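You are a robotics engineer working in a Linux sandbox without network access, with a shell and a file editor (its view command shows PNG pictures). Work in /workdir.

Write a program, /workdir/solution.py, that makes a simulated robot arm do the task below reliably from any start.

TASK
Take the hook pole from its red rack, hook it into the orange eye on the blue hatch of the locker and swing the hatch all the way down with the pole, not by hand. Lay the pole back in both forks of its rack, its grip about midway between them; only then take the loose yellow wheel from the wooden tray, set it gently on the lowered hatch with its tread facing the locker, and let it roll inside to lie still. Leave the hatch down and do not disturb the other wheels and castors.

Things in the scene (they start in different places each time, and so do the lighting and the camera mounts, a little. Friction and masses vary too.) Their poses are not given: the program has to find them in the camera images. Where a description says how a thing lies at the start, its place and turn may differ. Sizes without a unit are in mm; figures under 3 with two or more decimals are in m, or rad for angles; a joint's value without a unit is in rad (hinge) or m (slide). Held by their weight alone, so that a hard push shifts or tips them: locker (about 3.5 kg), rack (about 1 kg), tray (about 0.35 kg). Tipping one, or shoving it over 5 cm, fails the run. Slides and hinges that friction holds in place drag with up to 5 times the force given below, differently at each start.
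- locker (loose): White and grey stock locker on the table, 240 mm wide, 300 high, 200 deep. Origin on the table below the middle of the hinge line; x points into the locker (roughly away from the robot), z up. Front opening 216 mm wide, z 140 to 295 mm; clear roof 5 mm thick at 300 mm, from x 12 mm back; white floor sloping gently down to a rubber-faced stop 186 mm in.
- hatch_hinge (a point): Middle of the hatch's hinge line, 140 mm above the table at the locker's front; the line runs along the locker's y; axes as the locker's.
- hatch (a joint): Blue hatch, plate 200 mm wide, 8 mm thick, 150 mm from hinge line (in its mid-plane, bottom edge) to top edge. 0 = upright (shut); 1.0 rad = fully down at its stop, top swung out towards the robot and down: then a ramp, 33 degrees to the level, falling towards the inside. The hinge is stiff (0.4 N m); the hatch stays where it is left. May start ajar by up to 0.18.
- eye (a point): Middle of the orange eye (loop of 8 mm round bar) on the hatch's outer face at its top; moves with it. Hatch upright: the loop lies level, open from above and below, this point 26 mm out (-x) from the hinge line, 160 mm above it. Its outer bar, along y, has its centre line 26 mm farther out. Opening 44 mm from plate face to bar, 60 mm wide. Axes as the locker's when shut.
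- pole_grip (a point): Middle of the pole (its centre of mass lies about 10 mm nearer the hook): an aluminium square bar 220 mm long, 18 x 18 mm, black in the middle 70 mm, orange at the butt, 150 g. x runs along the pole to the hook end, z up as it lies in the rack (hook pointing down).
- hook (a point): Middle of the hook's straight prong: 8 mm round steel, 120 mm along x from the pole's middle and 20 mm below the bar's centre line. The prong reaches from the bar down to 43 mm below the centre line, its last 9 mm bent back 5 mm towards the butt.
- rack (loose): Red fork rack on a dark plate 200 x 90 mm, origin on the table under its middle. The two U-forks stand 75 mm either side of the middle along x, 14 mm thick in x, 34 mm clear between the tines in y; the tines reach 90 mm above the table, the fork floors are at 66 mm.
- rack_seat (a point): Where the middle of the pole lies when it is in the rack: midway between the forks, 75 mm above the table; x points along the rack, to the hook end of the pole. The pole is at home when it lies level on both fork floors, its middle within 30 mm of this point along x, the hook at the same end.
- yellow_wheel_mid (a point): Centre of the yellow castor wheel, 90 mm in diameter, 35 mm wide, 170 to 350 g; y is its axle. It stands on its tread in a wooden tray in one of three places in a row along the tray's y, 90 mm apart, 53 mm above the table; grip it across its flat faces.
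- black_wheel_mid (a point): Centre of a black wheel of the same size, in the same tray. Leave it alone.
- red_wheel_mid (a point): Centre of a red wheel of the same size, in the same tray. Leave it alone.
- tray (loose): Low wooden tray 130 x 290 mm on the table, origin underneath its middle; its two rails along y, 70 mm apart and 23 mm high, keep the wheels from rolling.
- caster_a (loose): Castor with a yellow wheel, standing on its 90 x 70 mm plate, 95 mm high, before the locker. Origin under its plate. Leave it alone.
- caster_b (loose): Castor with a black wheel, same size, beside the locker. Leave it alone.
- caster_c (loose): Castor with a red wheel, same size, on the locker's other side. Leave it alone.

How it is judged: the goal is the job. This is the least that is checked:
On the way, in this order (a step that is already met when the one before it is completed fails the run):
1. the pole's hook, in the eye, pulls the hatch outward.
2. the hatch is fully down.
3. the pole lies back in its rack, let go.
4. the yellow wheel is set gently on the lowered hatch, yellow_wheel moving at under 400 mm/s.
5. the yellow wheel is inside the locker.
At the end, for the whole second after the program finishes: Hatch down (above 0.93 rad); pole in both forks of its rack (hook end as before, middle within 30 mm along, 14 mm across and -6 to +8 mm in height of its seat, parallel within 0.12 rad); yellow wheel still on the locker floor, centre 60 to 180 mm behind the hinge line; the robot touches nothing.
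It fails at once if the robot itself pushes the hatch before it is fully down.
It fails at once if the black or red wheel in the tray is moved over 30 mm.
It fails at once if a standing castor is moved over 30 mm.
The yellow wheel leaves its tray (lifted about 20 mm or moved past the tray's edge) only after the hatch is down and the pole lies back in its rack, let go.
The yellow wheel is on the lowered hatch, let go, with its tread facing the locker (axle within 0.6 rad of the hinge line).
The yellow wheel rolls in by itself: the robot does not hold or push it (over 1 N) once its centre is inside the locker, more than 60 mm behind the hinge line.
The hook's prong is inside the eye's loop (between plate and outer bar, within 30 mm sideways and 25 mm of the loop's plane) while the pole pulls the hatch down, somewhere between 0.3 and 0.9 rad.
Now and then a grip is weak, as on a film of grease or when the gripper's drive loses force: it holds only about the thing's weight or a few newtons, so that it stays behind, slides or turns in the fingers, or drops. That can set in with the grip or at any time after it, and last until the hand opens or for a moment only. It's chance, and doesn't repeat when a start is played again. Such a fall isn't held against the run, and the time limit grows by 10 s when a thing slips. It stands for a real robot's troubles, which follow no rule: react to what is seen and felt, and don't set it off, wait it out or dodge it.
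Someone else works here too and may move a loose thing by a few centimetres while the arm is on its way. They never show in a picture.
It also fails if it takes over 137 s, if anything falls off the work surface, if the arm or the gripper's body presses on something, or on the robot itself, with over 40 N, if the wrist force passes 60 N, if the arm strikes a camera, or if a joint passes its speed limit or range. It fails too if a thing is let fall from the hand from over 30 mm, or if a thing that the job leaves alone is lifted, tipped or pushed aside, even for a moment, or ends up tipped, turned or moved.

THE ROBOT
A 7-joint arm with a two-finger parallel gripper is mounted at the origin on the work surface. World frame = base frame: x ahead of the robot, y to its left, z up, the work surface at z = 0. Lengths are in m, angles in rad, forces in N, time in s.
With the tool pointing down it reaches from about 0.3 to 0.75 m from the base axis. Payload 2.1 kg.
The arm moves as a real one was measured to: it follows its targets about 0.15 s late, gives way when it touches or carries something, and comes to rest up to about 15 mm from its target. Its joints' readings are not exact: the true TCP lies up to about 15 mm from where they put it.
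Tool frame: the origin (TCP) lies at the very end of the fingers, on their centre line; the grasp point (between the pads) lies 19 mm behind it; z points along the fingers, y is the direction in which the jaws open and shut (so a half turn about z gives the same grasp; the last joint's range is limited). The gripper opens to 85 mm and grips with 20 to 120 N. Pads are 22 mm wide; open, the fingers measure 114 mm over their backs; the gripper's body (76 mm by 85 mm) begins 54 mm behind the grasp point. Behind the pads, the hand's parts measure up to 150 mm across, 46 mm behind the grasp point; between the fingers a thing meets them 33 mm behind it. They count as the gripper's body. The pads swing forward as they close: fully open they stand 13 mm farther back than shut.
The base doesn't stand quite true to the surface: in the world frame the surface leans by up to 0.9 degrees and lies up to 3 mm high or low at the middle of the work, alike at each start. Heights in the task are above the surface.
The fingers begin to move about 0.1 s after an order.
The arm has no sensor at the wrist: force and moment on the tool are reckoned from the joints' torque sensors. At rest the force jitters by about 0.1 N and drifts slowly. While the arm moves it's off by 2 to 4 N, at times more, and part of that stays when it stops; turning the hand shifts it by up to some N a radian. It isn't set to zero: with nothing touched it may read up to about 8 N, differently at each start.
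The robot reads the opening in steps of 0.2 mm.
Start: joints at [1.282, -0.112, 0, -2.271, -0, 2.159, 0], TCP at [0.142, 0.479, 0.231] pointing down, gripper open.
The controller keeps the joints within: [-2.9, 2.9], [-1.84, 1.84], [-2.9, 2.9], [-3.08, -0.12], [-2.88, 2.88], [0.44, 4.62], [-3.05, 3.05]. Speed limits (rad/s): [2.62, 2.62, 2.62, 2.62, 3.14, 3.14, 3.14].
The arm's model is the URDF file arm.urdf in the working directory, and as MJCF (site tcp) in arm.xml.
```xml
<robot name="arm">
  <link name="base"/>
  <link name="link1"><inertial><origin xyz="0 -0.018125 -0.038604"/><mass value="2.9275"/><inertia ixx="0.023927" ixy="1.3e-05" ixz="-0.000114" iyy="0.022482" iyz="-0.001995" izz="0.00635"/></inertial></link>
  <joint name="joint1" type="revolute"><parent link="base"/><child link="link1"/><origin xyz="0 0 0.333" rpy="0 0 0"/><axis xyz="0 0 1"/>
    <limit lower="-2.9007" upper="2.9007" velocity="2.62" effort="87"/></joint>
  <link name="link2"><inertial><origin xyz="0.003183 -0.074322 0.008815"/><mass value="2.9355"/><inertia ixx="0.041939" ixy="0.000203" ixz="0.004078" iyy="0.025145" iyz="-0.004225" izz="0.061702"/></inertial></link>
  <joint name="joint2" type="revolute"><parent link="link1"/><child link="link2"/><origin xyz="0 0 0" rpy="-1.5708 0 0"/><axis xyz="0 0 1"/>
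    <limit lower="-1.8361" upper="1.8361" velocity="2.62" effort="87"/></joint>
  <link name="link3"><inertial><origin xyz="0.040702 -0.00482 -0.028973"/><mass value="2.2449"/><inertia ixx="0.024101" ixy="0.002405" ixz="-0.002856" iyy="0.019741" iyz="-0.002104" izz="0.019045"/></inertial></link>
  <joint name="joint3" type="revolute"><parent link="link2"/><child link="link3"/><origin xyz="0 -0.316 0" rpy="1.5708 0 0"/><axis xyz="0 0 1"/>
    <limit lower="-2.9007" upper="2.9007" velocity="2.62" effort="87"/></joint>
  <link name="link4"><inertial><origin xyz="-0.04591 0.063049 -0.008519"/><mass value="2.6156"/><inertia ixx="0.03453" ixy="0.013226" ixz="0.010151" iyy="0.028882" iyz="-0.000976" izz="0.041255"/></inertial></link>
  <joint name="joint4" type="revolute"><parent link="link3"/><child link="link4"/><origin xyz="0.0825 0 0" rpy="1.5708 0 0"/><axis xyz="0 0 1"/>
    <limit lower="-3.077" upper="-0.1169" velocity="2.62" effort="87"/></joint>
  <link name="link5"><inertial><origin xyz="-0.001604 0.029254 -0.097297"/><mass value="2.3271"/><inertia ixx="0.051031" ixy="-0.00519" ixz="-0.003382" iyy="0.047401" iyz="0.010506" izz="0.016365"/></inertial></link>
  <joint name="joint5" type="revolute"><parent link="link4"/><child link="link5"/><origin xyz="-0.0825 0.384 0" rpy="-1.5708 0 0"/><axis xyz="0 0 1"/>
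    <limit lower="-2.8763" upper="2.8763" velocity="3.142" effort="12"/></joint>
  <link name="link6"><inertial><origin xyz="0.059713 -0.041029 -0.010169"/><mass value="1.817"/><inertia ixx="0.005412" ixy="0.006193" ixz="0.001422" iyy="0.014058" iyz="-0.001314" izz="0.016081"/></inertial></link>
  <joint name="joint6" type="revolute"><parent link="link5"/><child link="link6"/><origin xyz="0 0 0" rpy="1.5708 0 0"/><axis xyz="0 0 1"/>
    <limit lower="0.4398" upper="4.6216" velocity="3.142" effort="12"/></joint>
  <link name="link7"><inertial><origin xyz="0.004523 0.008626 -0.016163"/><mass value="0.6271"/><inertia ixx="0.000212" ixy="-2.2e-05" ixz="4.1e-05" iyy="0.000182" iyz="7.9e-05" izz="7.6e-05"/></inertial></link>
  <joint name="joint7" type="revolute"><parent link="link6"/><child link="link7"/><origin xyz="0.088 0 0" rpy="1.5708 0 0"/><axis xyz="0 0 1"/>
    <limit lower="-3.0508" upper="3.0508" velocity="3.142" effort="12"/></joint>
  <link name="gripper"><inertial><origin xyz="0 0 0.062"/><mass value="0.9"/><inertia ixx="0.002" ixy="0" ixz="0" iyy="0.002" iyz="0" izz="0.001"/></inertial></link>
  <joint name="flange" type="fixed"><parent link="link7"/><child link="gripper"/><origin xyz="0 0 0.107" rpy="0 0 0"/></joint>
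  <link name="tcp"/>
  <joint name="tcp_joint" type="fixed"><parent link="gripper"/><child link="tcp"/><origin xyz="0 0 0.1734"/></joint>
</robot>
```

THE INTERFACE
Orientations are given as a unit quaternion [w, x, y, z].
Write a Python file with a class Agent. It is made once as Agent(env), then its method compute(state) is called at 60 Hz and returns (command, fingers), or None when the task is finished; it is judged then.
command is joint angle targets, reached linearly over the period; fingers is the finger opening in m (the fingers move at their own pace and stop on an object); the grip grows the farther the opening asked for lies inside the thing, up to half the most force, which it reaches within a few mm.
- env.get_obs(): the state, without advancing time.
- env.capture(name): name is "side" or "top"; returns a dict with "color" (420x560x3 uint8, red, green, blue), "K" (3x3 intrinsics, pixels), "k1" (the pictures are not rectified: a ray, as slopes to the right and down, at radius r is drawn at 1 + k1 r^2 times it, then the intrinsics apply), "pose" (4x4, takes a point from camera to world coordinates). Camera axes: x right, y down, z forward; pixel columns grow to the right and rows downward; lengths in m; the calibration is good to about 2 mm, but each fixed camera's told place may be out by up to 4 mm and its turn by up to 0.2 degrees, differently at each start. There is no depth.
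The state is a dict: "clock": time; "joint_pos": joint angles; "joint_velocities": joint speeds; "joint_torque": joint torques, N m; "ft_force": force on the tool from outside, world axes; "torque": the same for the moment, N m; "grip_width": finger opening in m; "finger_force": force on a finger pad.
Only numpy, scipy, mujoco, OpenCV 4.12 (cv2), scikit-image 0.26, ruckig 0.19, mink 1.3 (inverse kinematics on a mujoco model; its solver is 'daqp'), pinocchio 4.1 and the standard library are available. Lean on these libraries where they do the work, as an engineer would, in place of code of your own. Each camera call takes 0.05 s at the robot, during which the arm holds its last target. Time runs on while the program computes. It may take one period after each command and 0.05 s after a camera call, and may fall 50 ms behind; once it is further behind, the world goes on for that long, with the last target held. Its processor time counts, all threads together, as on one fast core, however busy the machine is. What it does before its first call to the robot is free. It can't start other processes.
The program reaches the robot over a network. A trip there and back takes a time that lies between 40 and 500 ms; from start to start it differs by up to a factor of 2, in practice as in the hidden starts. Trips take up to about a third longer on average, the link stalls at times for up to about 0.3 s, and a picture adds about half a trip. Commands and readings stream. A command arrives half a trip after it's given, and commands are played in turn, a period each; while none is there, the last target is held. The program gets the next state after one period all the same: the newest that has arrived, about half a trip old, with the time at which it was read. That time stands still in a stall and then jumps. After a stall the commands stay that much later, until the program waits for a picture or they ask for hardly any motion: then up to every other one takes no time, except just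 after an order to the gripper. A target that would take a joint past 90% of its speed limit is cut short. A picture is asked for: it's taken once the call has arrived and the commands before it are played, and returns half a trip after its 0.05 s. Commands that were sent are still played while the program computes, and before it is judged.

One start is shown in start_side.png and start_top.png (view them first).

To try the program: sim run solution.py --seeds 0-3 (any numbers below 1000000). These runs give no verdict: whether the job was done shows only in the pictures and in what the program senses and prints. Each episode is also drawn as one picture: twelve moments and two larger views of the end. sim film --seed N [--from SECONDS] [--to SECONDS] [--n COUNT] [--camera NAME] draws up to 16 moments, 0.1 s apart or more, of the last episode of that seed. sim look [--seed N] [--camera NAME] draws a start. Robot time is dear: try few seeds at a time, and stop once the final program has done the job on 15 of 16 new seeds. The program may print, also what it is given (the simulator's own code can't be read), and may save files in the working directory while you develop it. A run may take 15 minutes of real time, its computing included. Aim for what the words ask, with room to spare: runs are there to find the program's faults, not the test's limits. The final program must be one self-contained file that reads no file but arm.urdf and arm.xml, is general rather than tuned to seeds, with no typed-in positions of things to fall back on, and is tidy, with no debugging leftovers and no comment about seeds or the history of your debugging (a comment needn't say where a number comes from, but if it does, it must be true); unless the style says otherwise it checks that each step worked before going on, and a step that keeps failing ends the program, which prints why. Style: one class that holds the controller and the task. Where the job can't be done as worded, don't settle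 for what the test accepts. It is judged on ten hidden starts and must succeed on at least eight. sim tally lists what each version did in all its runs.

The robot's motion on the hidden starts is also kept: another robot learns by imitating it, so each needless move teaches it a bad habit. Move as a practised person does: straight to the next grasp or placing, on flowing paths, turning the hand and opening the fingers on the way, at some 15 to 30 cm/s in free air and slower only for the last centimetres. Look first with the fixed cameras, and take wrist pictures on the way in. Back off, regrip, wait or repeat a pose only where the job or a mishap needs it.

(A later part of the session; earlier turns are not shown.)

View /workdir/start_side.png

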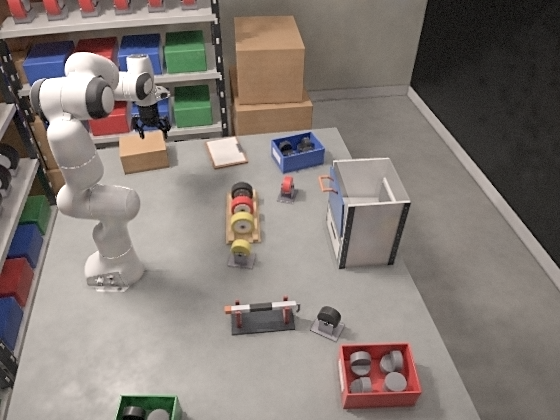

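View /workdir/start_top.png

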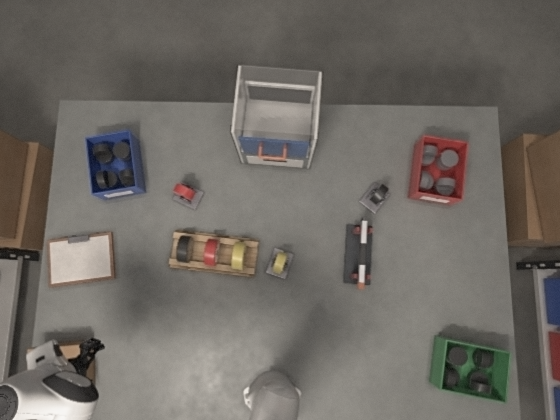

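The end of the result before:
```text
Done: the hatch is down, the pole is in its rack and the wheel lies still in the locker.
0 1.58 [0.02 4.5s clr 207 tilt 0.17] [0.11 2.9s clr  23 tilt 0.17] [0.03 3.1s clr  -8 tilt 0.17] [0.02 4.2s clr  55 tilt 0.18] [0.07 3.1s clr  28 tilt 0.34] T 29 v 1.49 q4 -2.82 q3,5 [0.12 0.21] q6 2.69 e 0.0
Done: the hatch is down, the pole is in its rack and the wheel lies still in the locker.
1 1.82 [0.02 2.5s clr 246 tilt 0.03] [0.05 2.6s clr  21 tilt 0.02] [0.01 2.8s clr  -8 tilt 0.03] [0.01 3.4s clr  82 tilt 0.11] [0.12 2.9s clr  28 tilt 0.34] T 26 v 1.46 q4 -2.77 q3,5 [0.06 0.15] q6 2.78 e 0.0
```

```bash
cd /workdir && md5sum solution.py && sim run solution.py --seeds 200-207
```

```text
23666b3fdb3dfb51126973cf10a0b881  solution.py
seed 200: ran (45.84 s, 1.11 s of it while the program computed)
  peaks (forces smoothed over 0.04 s; joint_speed as a share of its limit): {'wrist_N': 8.06, 'joint_speed': 0.31}
  printed:
    Done: the hatch is down, the pole is in its rack and the wheel lies still in the locker.
seed 201: ran (41.99 s, 1.01 s of it while the program computed)
  peaks (forces smoothed over 0.04 s; joint_speed as a share of its limit): {'wrist_N': 8.16, 'joint_speed': 0.33}
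  printed:
    Done: the hatch is down, the pole is in its rack and the wheel lies still in the locker.
seed 202: ran (47.88 s, 1.07 s of it while the program computed)
  peaks (forces smoothed over 0.04 s; joint_speed as a share of its limit): {'wrist_N': 8.98, 'joint_speed': 0.34}
  printed:
    Done: the hatch is down, the pole is in its rack and the wheel lies still in the locker.
seed 203: ran (48.38 s, 1.05 s of it while the program computed)
  peaks (forces smoothed over 0.04 s; joint_speed as a share of its limit): {'wrist_N': 9.5, 'joint_speed': 0.32}
  printed:
    Done: the hatch is down, the pole is in its rack and the wheel lies still in the locker.
seed 204: ran (42.58 s, 1.12 s of it while the program computed)
  peaks (forces smoothed over 0.04 s; joint_speed as a share of its limit): {'wrist_N': 8.38, 'joint_speed': 0.35}
  printed:
    Done: the hatch is down, the pole is in its rack and the wheel lies still in the locker.
seed 205: ran (46.98 s, 1.12 s of it while the program computed)
  peaks (forces smoothed over 0.04 s; joint_speed as a share of its limit): {'wrist_N': 8.76, 'joint_speed': 0.34}; upsets: ['locker was moved 21 mm at 41.0 s']
  printed:
    Done: the hatch is down, the pole is in its rack and the wheel lies still in the locker.
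seed 206: ran (46.63 s, 1.28 s of it while the program computed)
  peaks (forces smoothed over 0.04 s; joint_speed as a share of its limit): {'wrist_N': 9.66, 'joint_speed': 0.32}
  printed:
    29.0 s, roll_wheel: the grip on the wheel has gone weak
    Done: the hatch is down, the pole is in its rack and the wheel lies still in the locker.
seed 207: ran (43.93 s, 1.18 s of it while the program computed)
  peaks (forces smoothed over 0.04 s; joint_speed as a share of its limit): {'wrist_N': 8.66, 'joint_speed': 0.34}; upsets: ['locker was moved 16 mm at 28.1 s']
  printed:
    15.4 s, reach_eye: the hatch stands at 0.15 rad, the hook in the eye
    Done: the hatch is down, the pole is in its rack and the wheel lies still in the locker.
seed 200 drawn, picture: /workdir/pics/film_78_200.png
seed 201 drawn, picture: /workdir/pics/film_78_201.png
seed 202 drawn, picture: /workdir/pics/film_78_202.png
seed 203 drawn, picture: /workdir/pics/film_78_203.png
seed 204 drawn, picture: /workdir/pics/film_78_204.png
seed 205 drawn, picture: /workdir/pics/film_78_205.png
seed 206 drawn, picture: /workdir/pics/film_78_206.png
seed 207 drawn, picture: /workdir/pics/film_78_207.png
8 run
```

View /workdir/pics/film_78_205.png

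View /workdir/pics/film_78_207.png

View /workdir/pics/film_78_206.png

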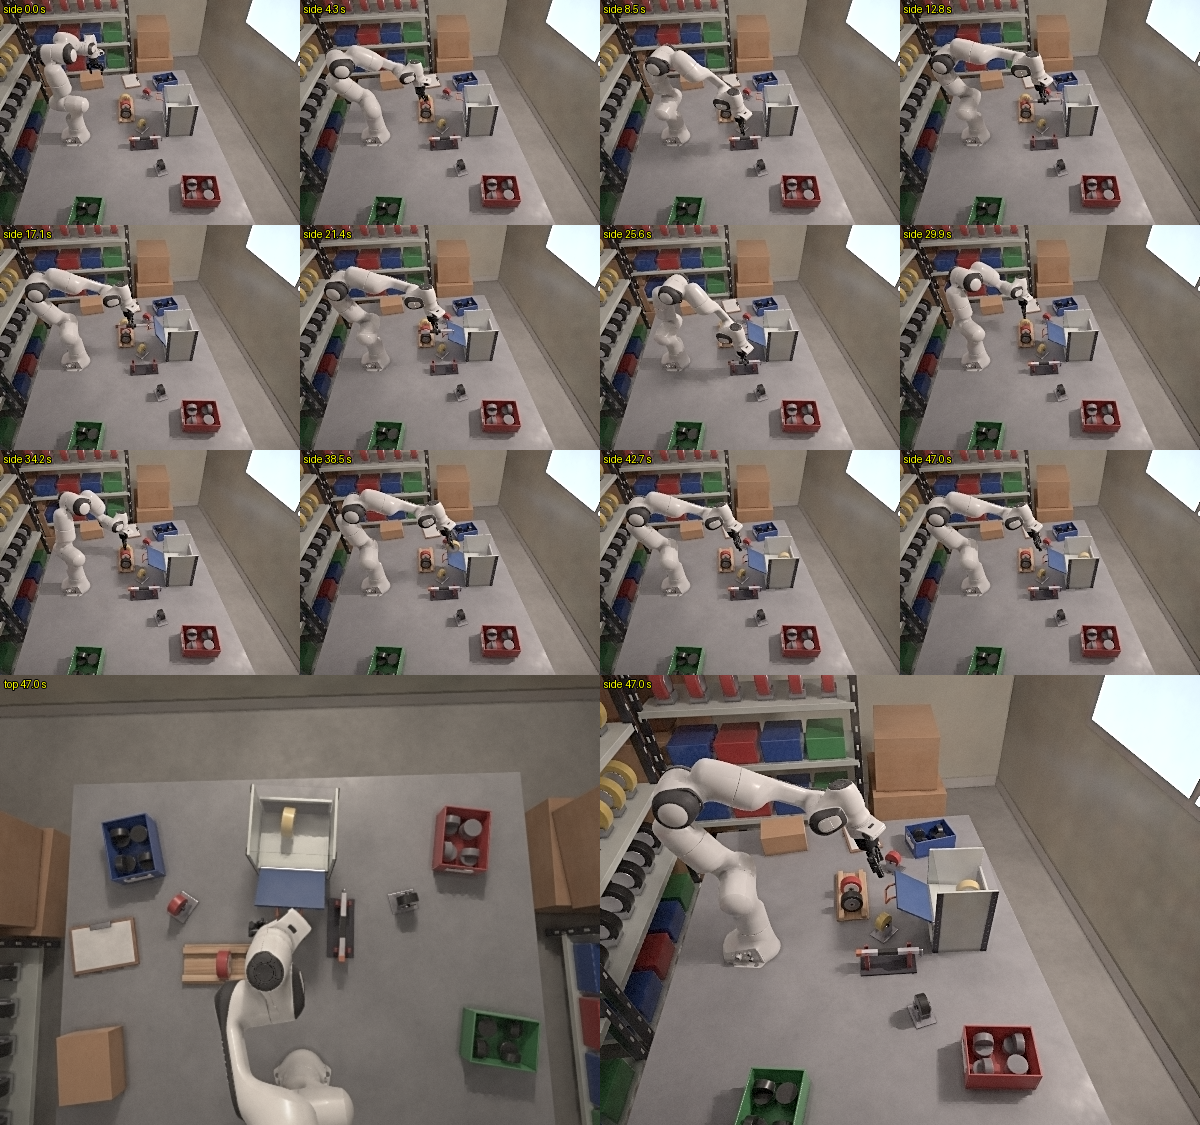

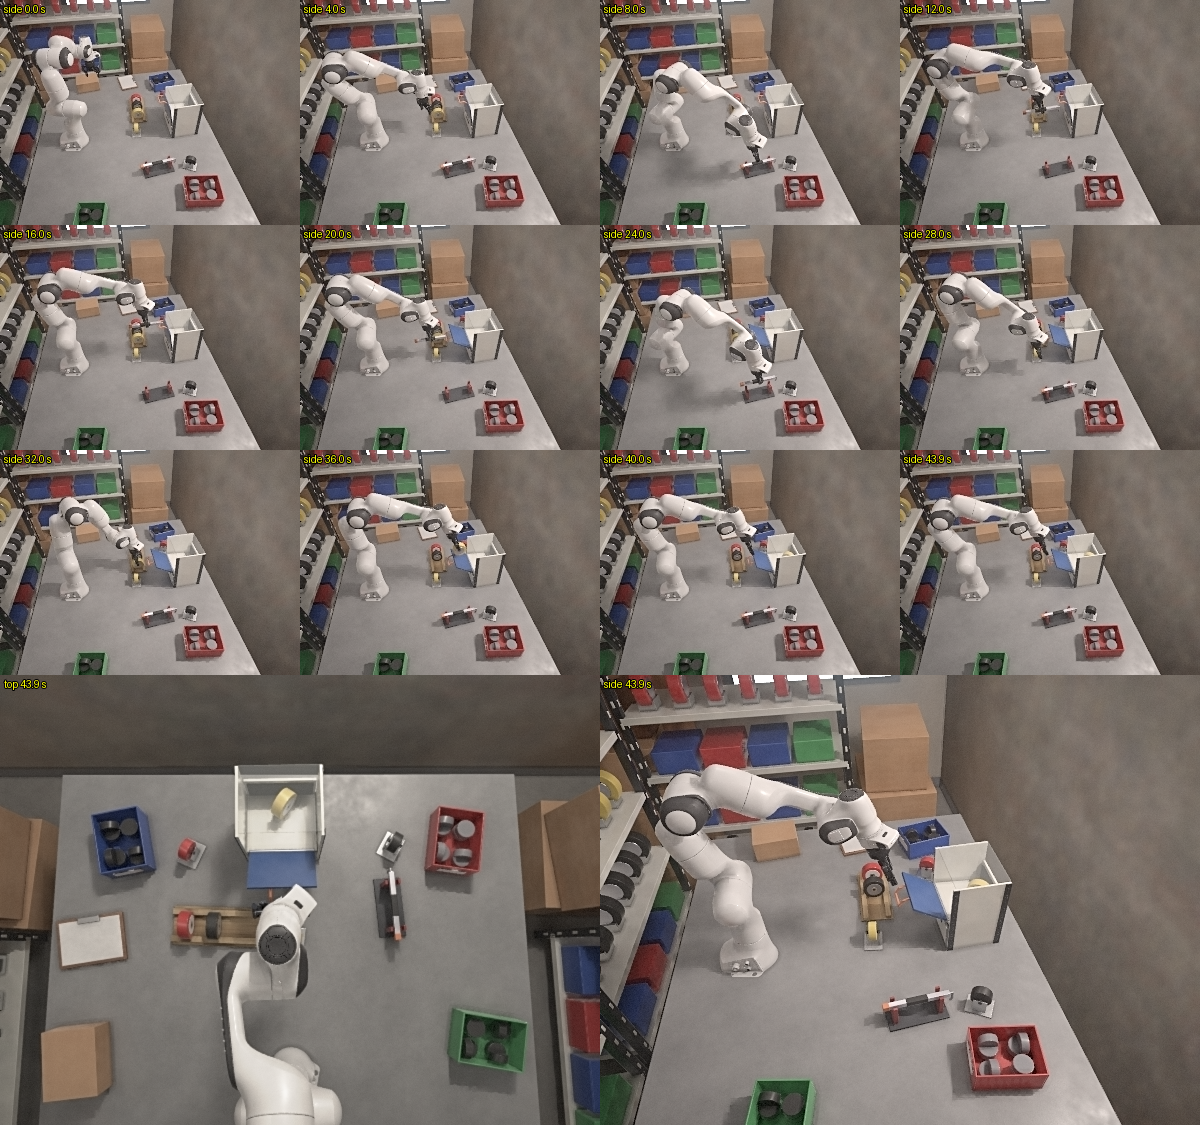

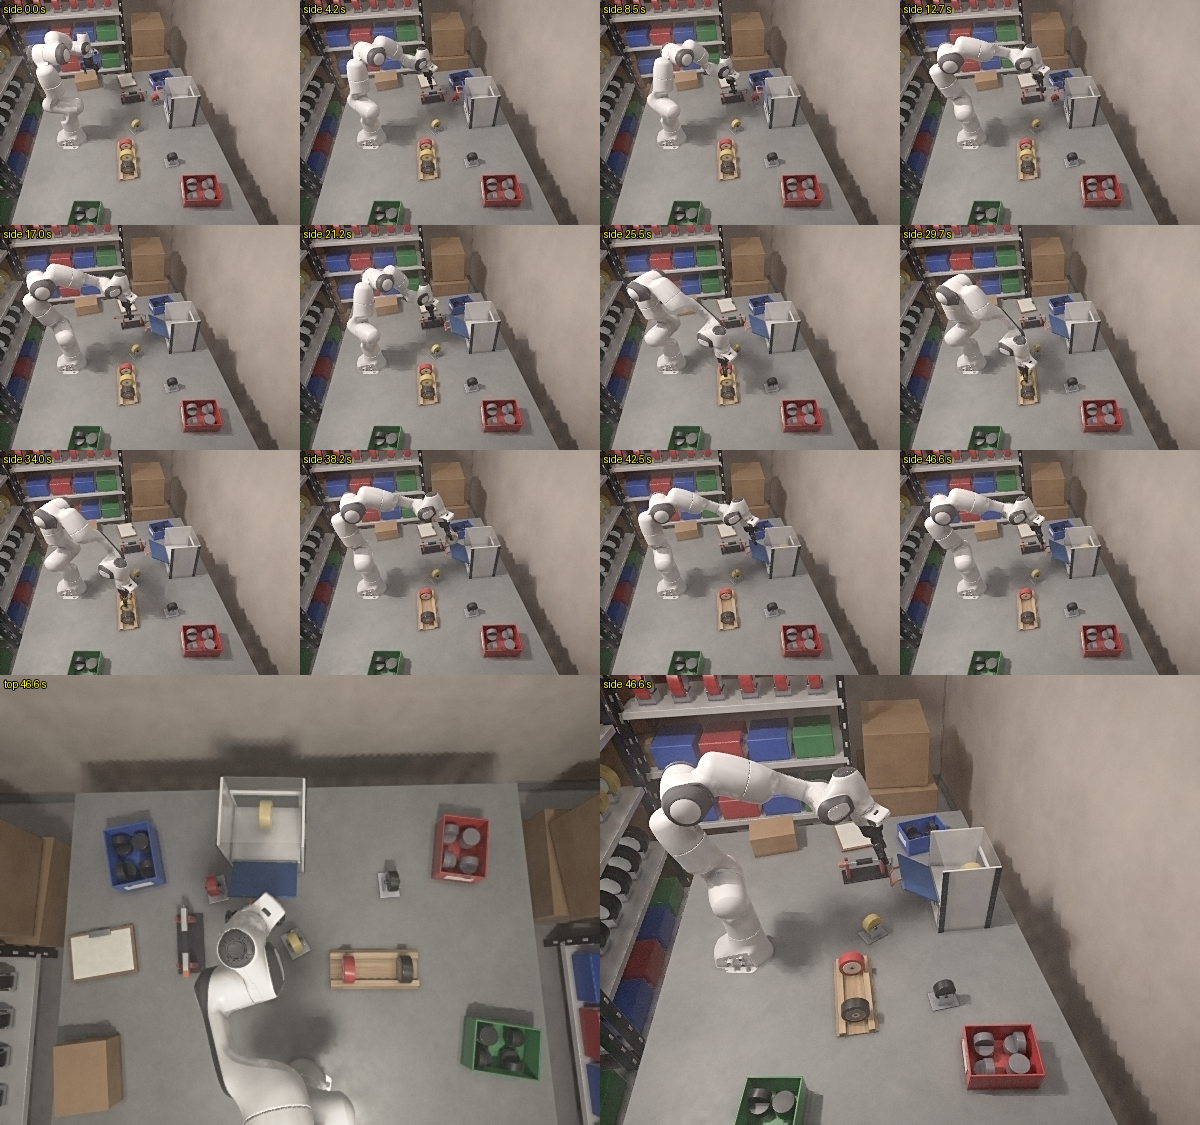

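```bash
cd /workdir && sim film --seed 207 --from 37.2 --to 40.2 --n 16 --camera top; sim film --seed 205 --from 39.4 --to 42.4 --n 16 --camera side; sim film --seed 207 --from 12.5 --to 20 --n 16 --camera side
```

```text
picture: /workdir/pics/part_3_207.png
picture: /workdir/pics/part_4_205.png
picture: /workdir/pics/part_5_207.png
```

View /workdir/pics/part_3_207.png

View /workdir/pics/part_4_205.png

View /workdir/pics/part_5_207.png

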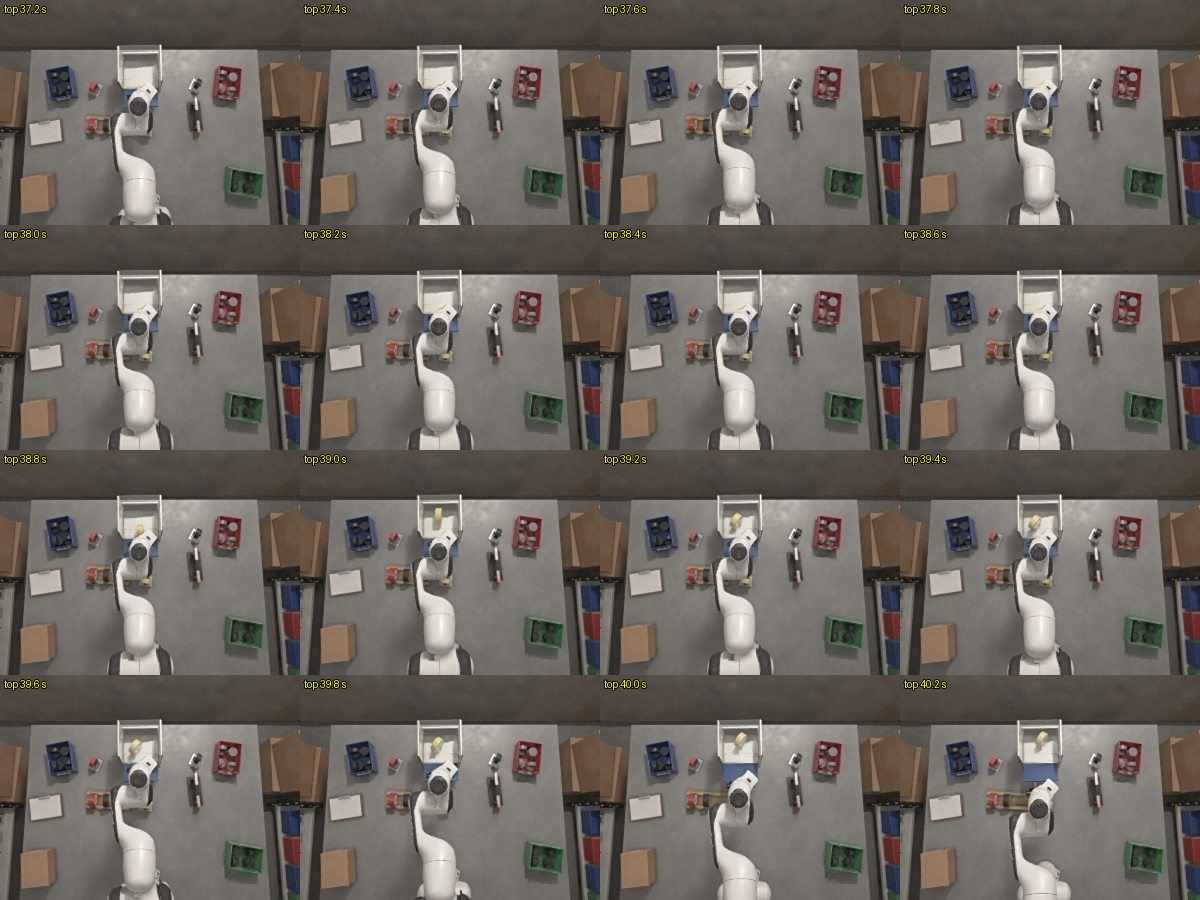

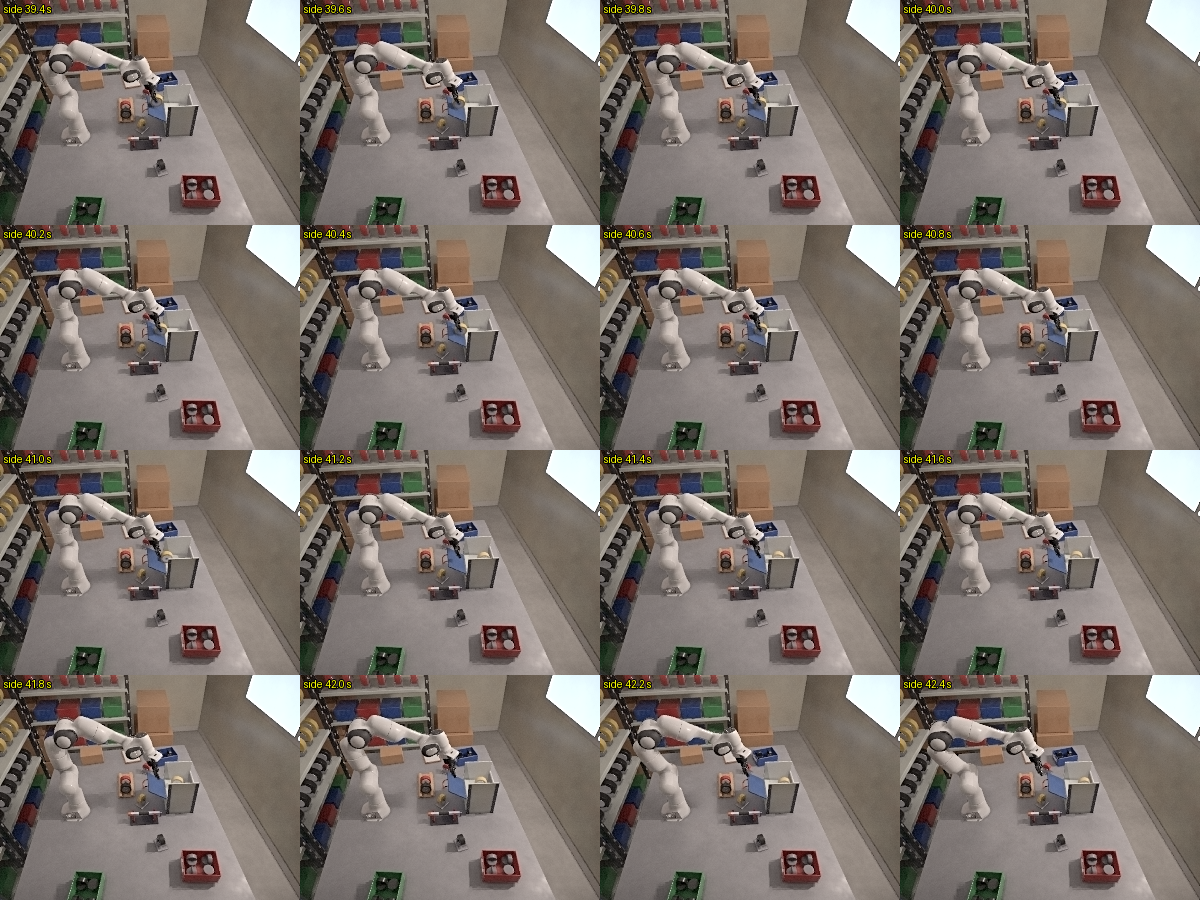

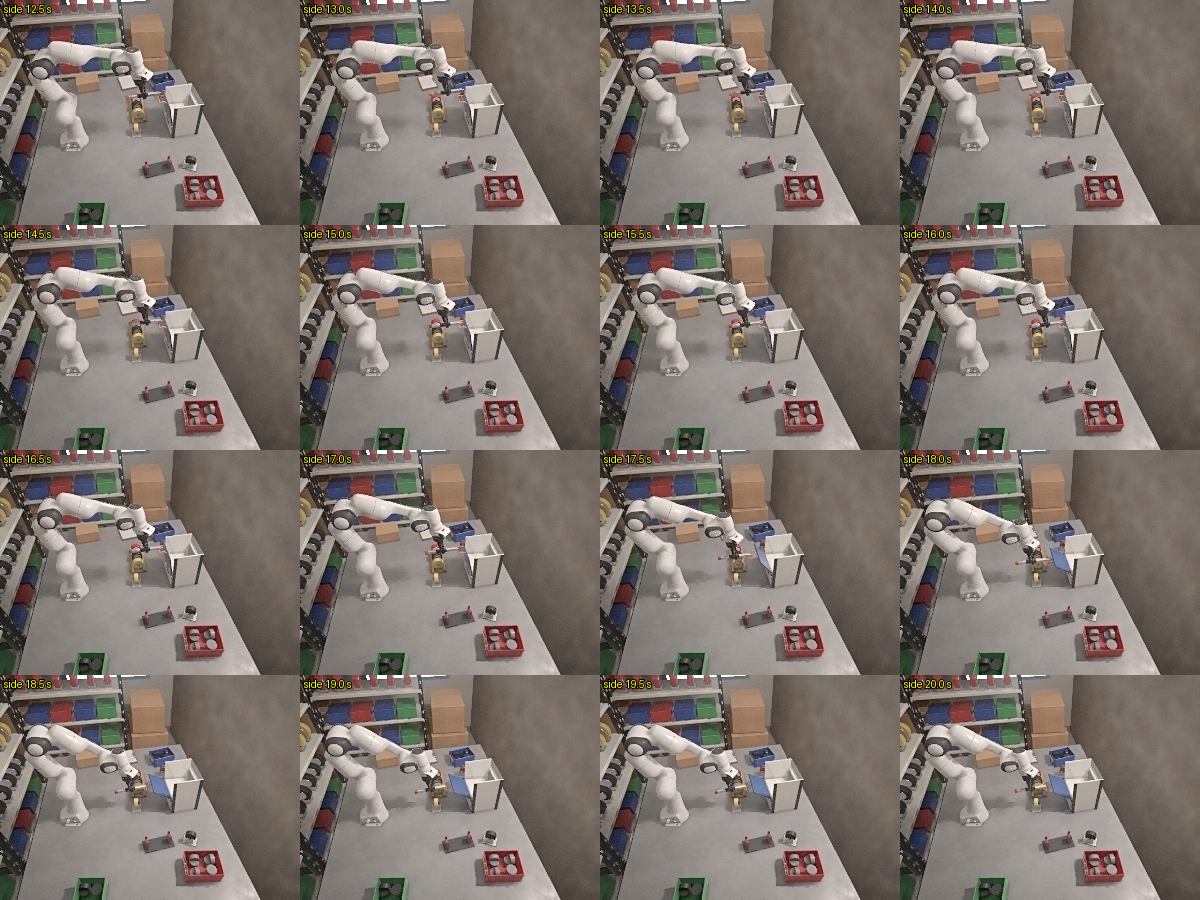

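```bash
cd /workdir && sim run solution.py --seeds 208-215
```

```text
seed 208: ran (45.85 s, 1.15 s of it while the program computed)
  peaks (forces smoothed over 0.04 s; joint_speed as a share of its limit): {'wrist_N': 9.18, 'joint_speed': 0.33}
  printed:
    Done: the hatch is down, the pole is in its rack and the wheel lies still in the locker.
seed 209: ran (47.13 s, 1.18 s of it while the program computed)
  peaks (forces smoothed over 0.04 s; joint_speed as a share of its limit): {'wrist_N': 7.96, 'joint_speed': 0.35}
  printed:
    Done: the hatch is down, the pole is in its rack and the wheel lies still in the locker.
seed 210: ran (47.55 s, 1.07 s of it while the program computed)
  peaks (forces smoothed over 0.04 s; joint_speed as a share of its limit): {'wrist_N': 9.53, 'joint_speed': 0.33}
  printed:
    Done: the hatch is down, the pole is in its rack and the wheel lies still in the locker.
seed 211: ran (41.53 s, 1.08 s of it while the program computed)
  peaks (forces smoothed over 0.04 s; joint_speed as a share of its limit): {'wrist_N': 7.89, 'joint_speed': 0.32}
  printed:
    Done: the hatch is down, the pole is in its rack and the wheel lies still in the locker.
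seed 212: ran (42.69 s, 1.12 s of it while the program computed)
  peaks (forces smoothed over 0.04 s; joint_speed as a share of its limit): {'wrist_N': 8.31, 'joint_speed': 0.3}
  printed:
    Done: the hatch is down, the pole is in its rack and the wheel lies still in the locker.
seed 213: ran (46.24 s, 1.09 s of it while the program computed)
  peaks (forces smoothed over 0.04 s; joint_speed as a share of its limit): {'wrist_N': 7.71, 'joint_speed': 0.33}
  printed:
    Done: the hatch is down, the pole is in its rack and the wheel lies still in the locker.
seed 214: ran (42.6 s, 1.16 s of it while the program computed)
  peaks (forces smoothed over 0.04 s; joint_speed as a share of its limit): {'wrist_N': 7.14, 'joint_speed': 0.36}; upsets: ['locker was moved 24 mm at 35.5 s']
  printed:
    Done: the hatch is down, the pole is in its rack and the wheel lies still in the locker.
seed 215: ran (43.39 s, 1.18 s of it while the program computed)
  peaks (forces smoothed over 0.04 s; joint_speed as a share of its limit): {'wrist_N': 10.42, 'joint_speed': 0.31}; upsets: ['locker was moved 25 mm at 35.3 s']
  printed:
    Done: the hatch is down, the pole is in its rack and the wheel lies still in the locker.
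seed 208 drawn, picture: /workdir/pics/film_86_208.png
seed 209 drawn, picture: /workdir/pics/film_86_209.png
seed 210 drawn, picture: /workdir/pics/film_86_210.png
seed 211 drawn, picture: /workdir/pics/film_86_211.png
seed 212 drawn, picture: /workdir/pics/film_86_212.png
seed 213 drawn, picture: /workdir/pics/film_86_213.png
seed 214 drawn, picture: /workdir/pics/film_86_214.png
seed 215 drawn, picture: /workdir/pics/film_86_215.png
8 run
```

```bash
cd /workdir && python - <<'EOF'
import cv2, glob, numpy as np
for k,rng in enumerate((range(200,208),range(208,216))):
    t=[]
    for s in rng:
        im=cv2.imread(glob.glob(f'pics/film_*_{s}.png')[0])
        a=np.hstack([im[755:1035,130:470], im[800:1080,780:1080]])
        cv2.putText(a,str(s),(5,20),0,0.7,(0,255,255),2); t.append(a)
    cv2.imwrite(f'/tmp/end{k}.png',np.vstack([np.hstack(t[i:i+2]) for i in range(0,8,2)]))
EOF
sim film --seed 215 --from 34.4 --to 38.9 --n 16 --camera side; sim tally; md5sum solution.py
```

View /tmp/end0.png

View /tmp/end1.png

```text
picture: /workdir/pics/part_6_215.png
versions 1-3: 43 runs
version 4, dev/logged.py: 2 runs, on seeds 0-1; peak wrist force 14 N, highest fall 8 mm, largest shift of a thing to be left alone 0 mm
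version 5, dev/logged.py: 6 runs, on seeds 2-7; peak wrist force 11 N, highest fall 6 mm, largest shift of a thing to be left alone 0 mm
version 6, dev/logged.py: 8 runs, on seeds 8-15; peak wrist force 9 N, highest fall 6 mm, largest shift of a thing to be left alone 0 mm
version 7, dev/inj_carry.py: 2 runs, on seeds 20-21; peak wrist force 21 N, highest fall 276 mm, largest shift of a thing to be left alone 0 mm
version 8, dev/inj_pull.py: 2 runs, on seeds 22-23; peak wrist force 33 N, highest fall 38 mm, largest shift of a thing to be left alone 76 mm
version 9, dev/inj_pull.py: 2 runs, on seeds 22-23; peak wrist force 65 N, highest fall 38 mm, largest shift of a thing to be left alone 0 mm
version 10, dev/inj_carry.py: 1 runs, on seeds 20; peak wrist force 15 N, highest fall 183 mm, largest shift of a thing to be left alone 0 mm
version 11, dev/inj_carry.py: 1 runs, on seeds 20; peak wrist force 9 N, highest fall 194 mm, largest shift of a thing to be left alone 0 mm
version 12, dev/inj_back.py: 1 runs, on seeds 24; peak wrist force 9 N, highest fall 153 mm, largest shift of a thing to be left alone 0 mm
version 13, dev/inj_wheel.py: 1 runs, on seeds 25; peak wrist force 8 N, highest fall 25 mm, largest shift of a thing to be left alone 2 mm
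version 14, dev/inj_weak.py: 1 runs, on seeds 26; peak wrist force 9 N, highest fall 6 mm, largest shift of a thing to be left alone 0 mm
version 15, solution.py as it stands: 16 runs, on seeds 200-215; peak wrist force 10 N, highest fall 7 mm, largest shift of a thing to be left alone 0 mm
23666b3fdb3dfb51126973cf10a0b881  solution.py
```

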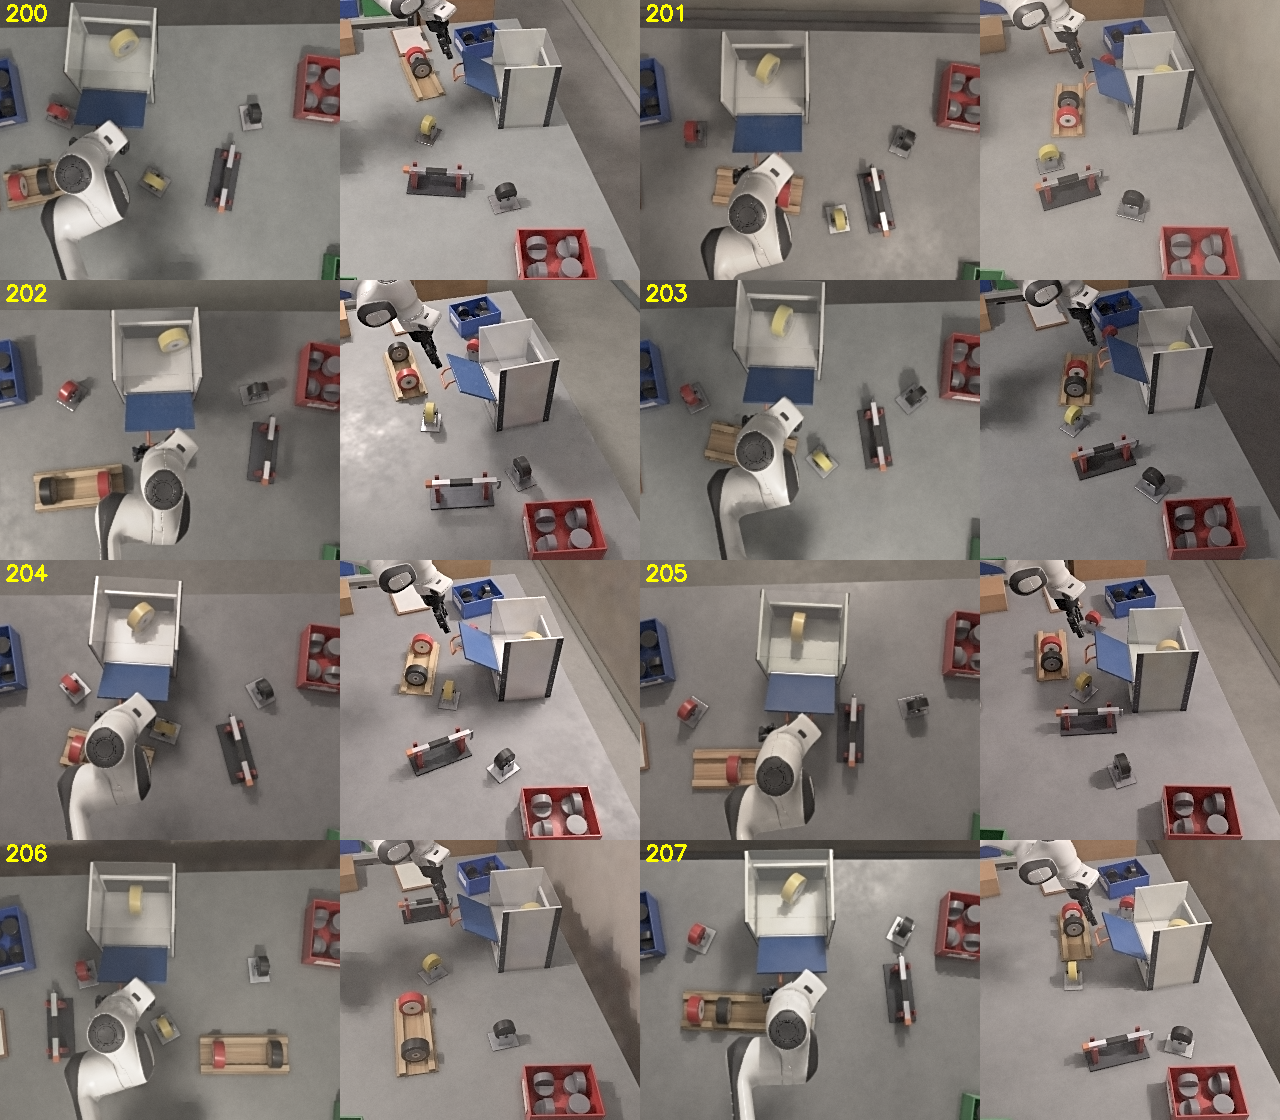

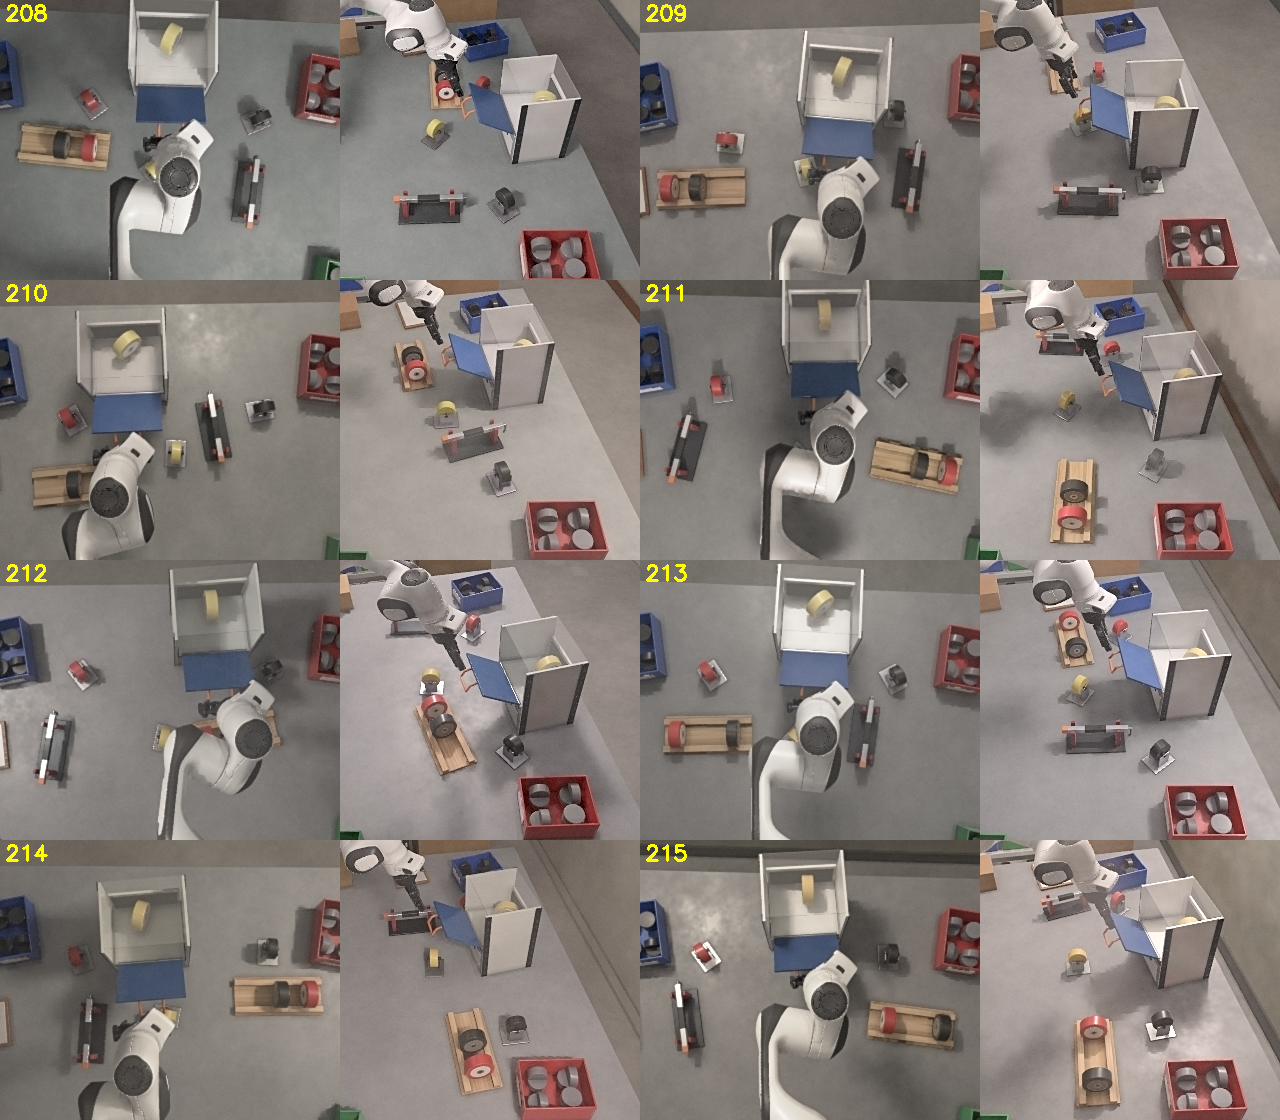

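```bash
cd /workdir && sim film --seed 202 --from 40.0 --to 44.5 --n 16 --camera top; grep -n -i "seed\|debug\|TODO" solution.py; grep -n "open(\|from_xml" solution.py
```

View /workdir/pics/part_6_215.png

```text
picture: /workdir/pics/part_7_202.png
241:        self.model = mujoco.MjModel.from_xml_path("arm.xml")
```

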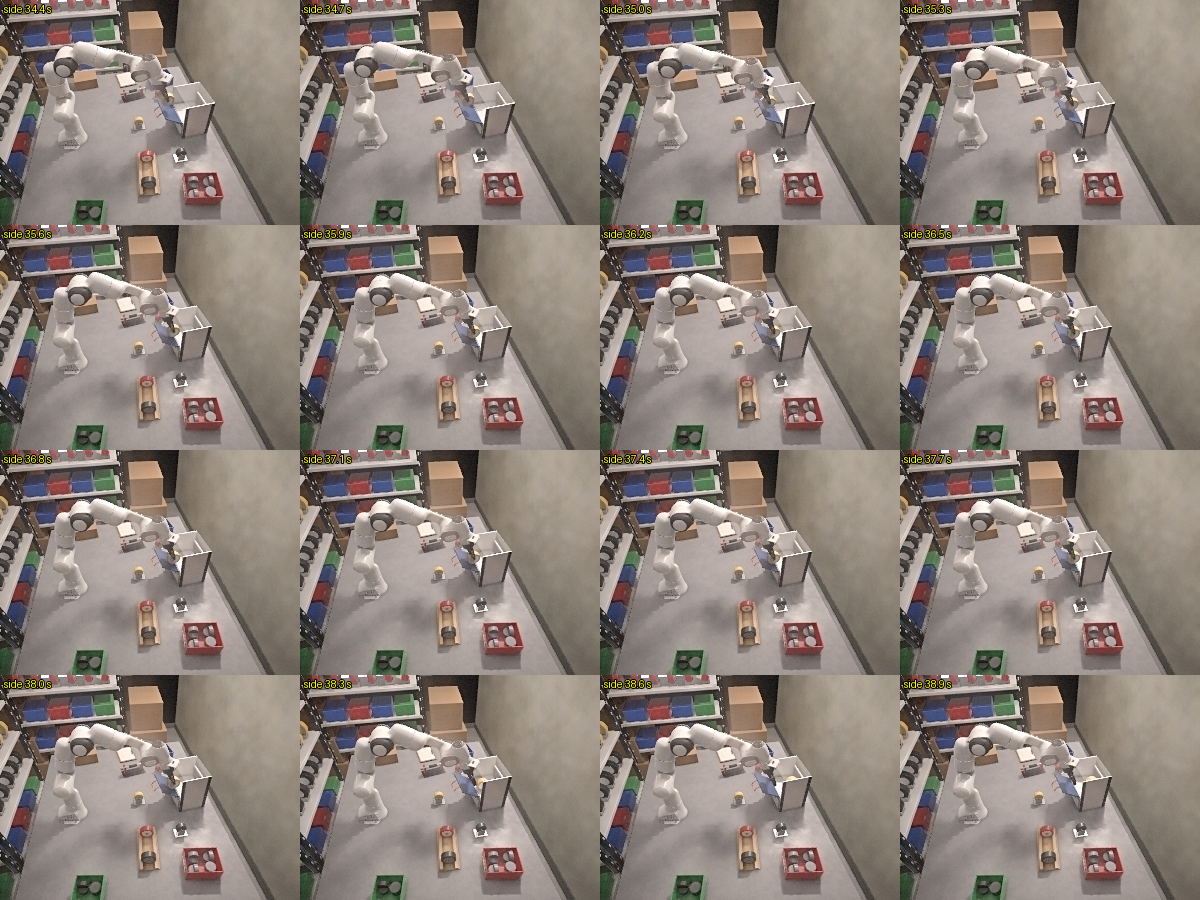

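View /workdir/pics/part_7_202.png

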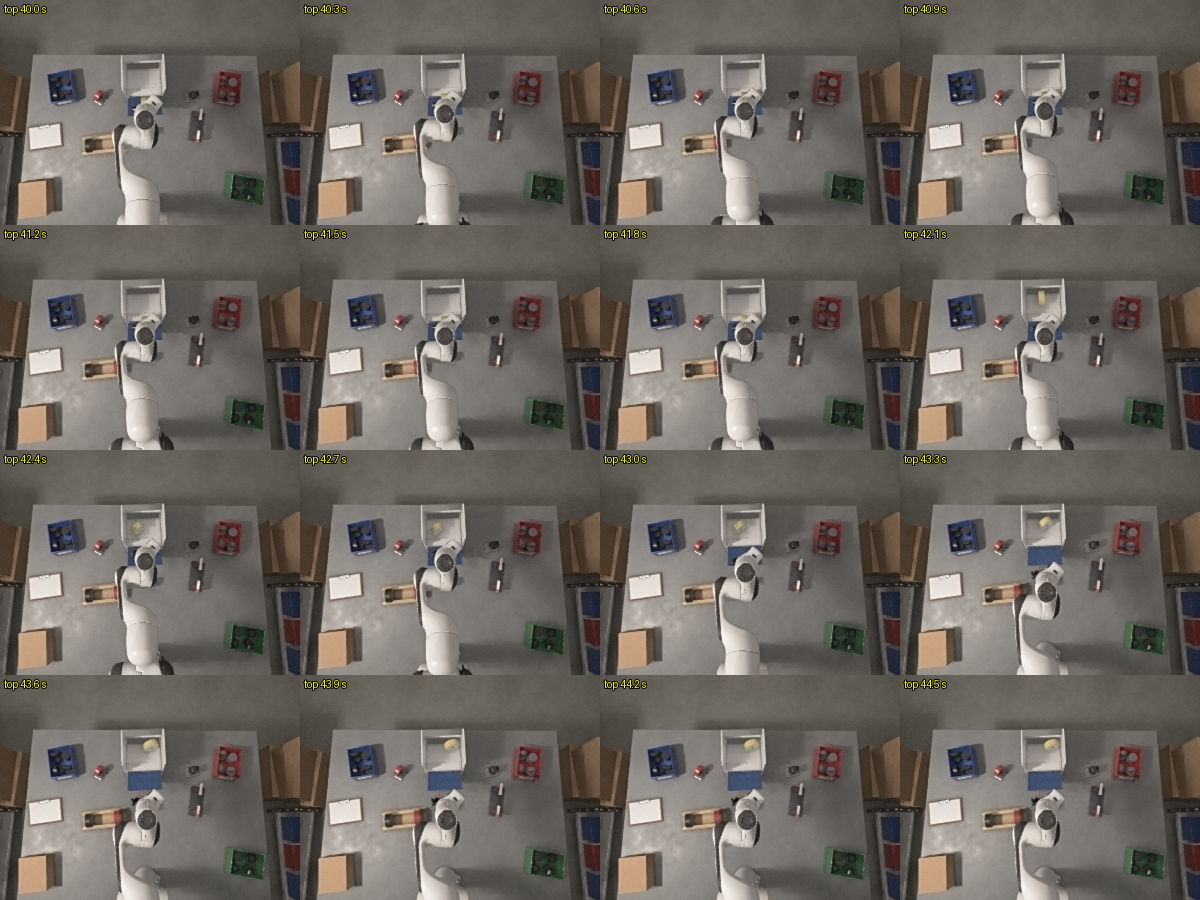

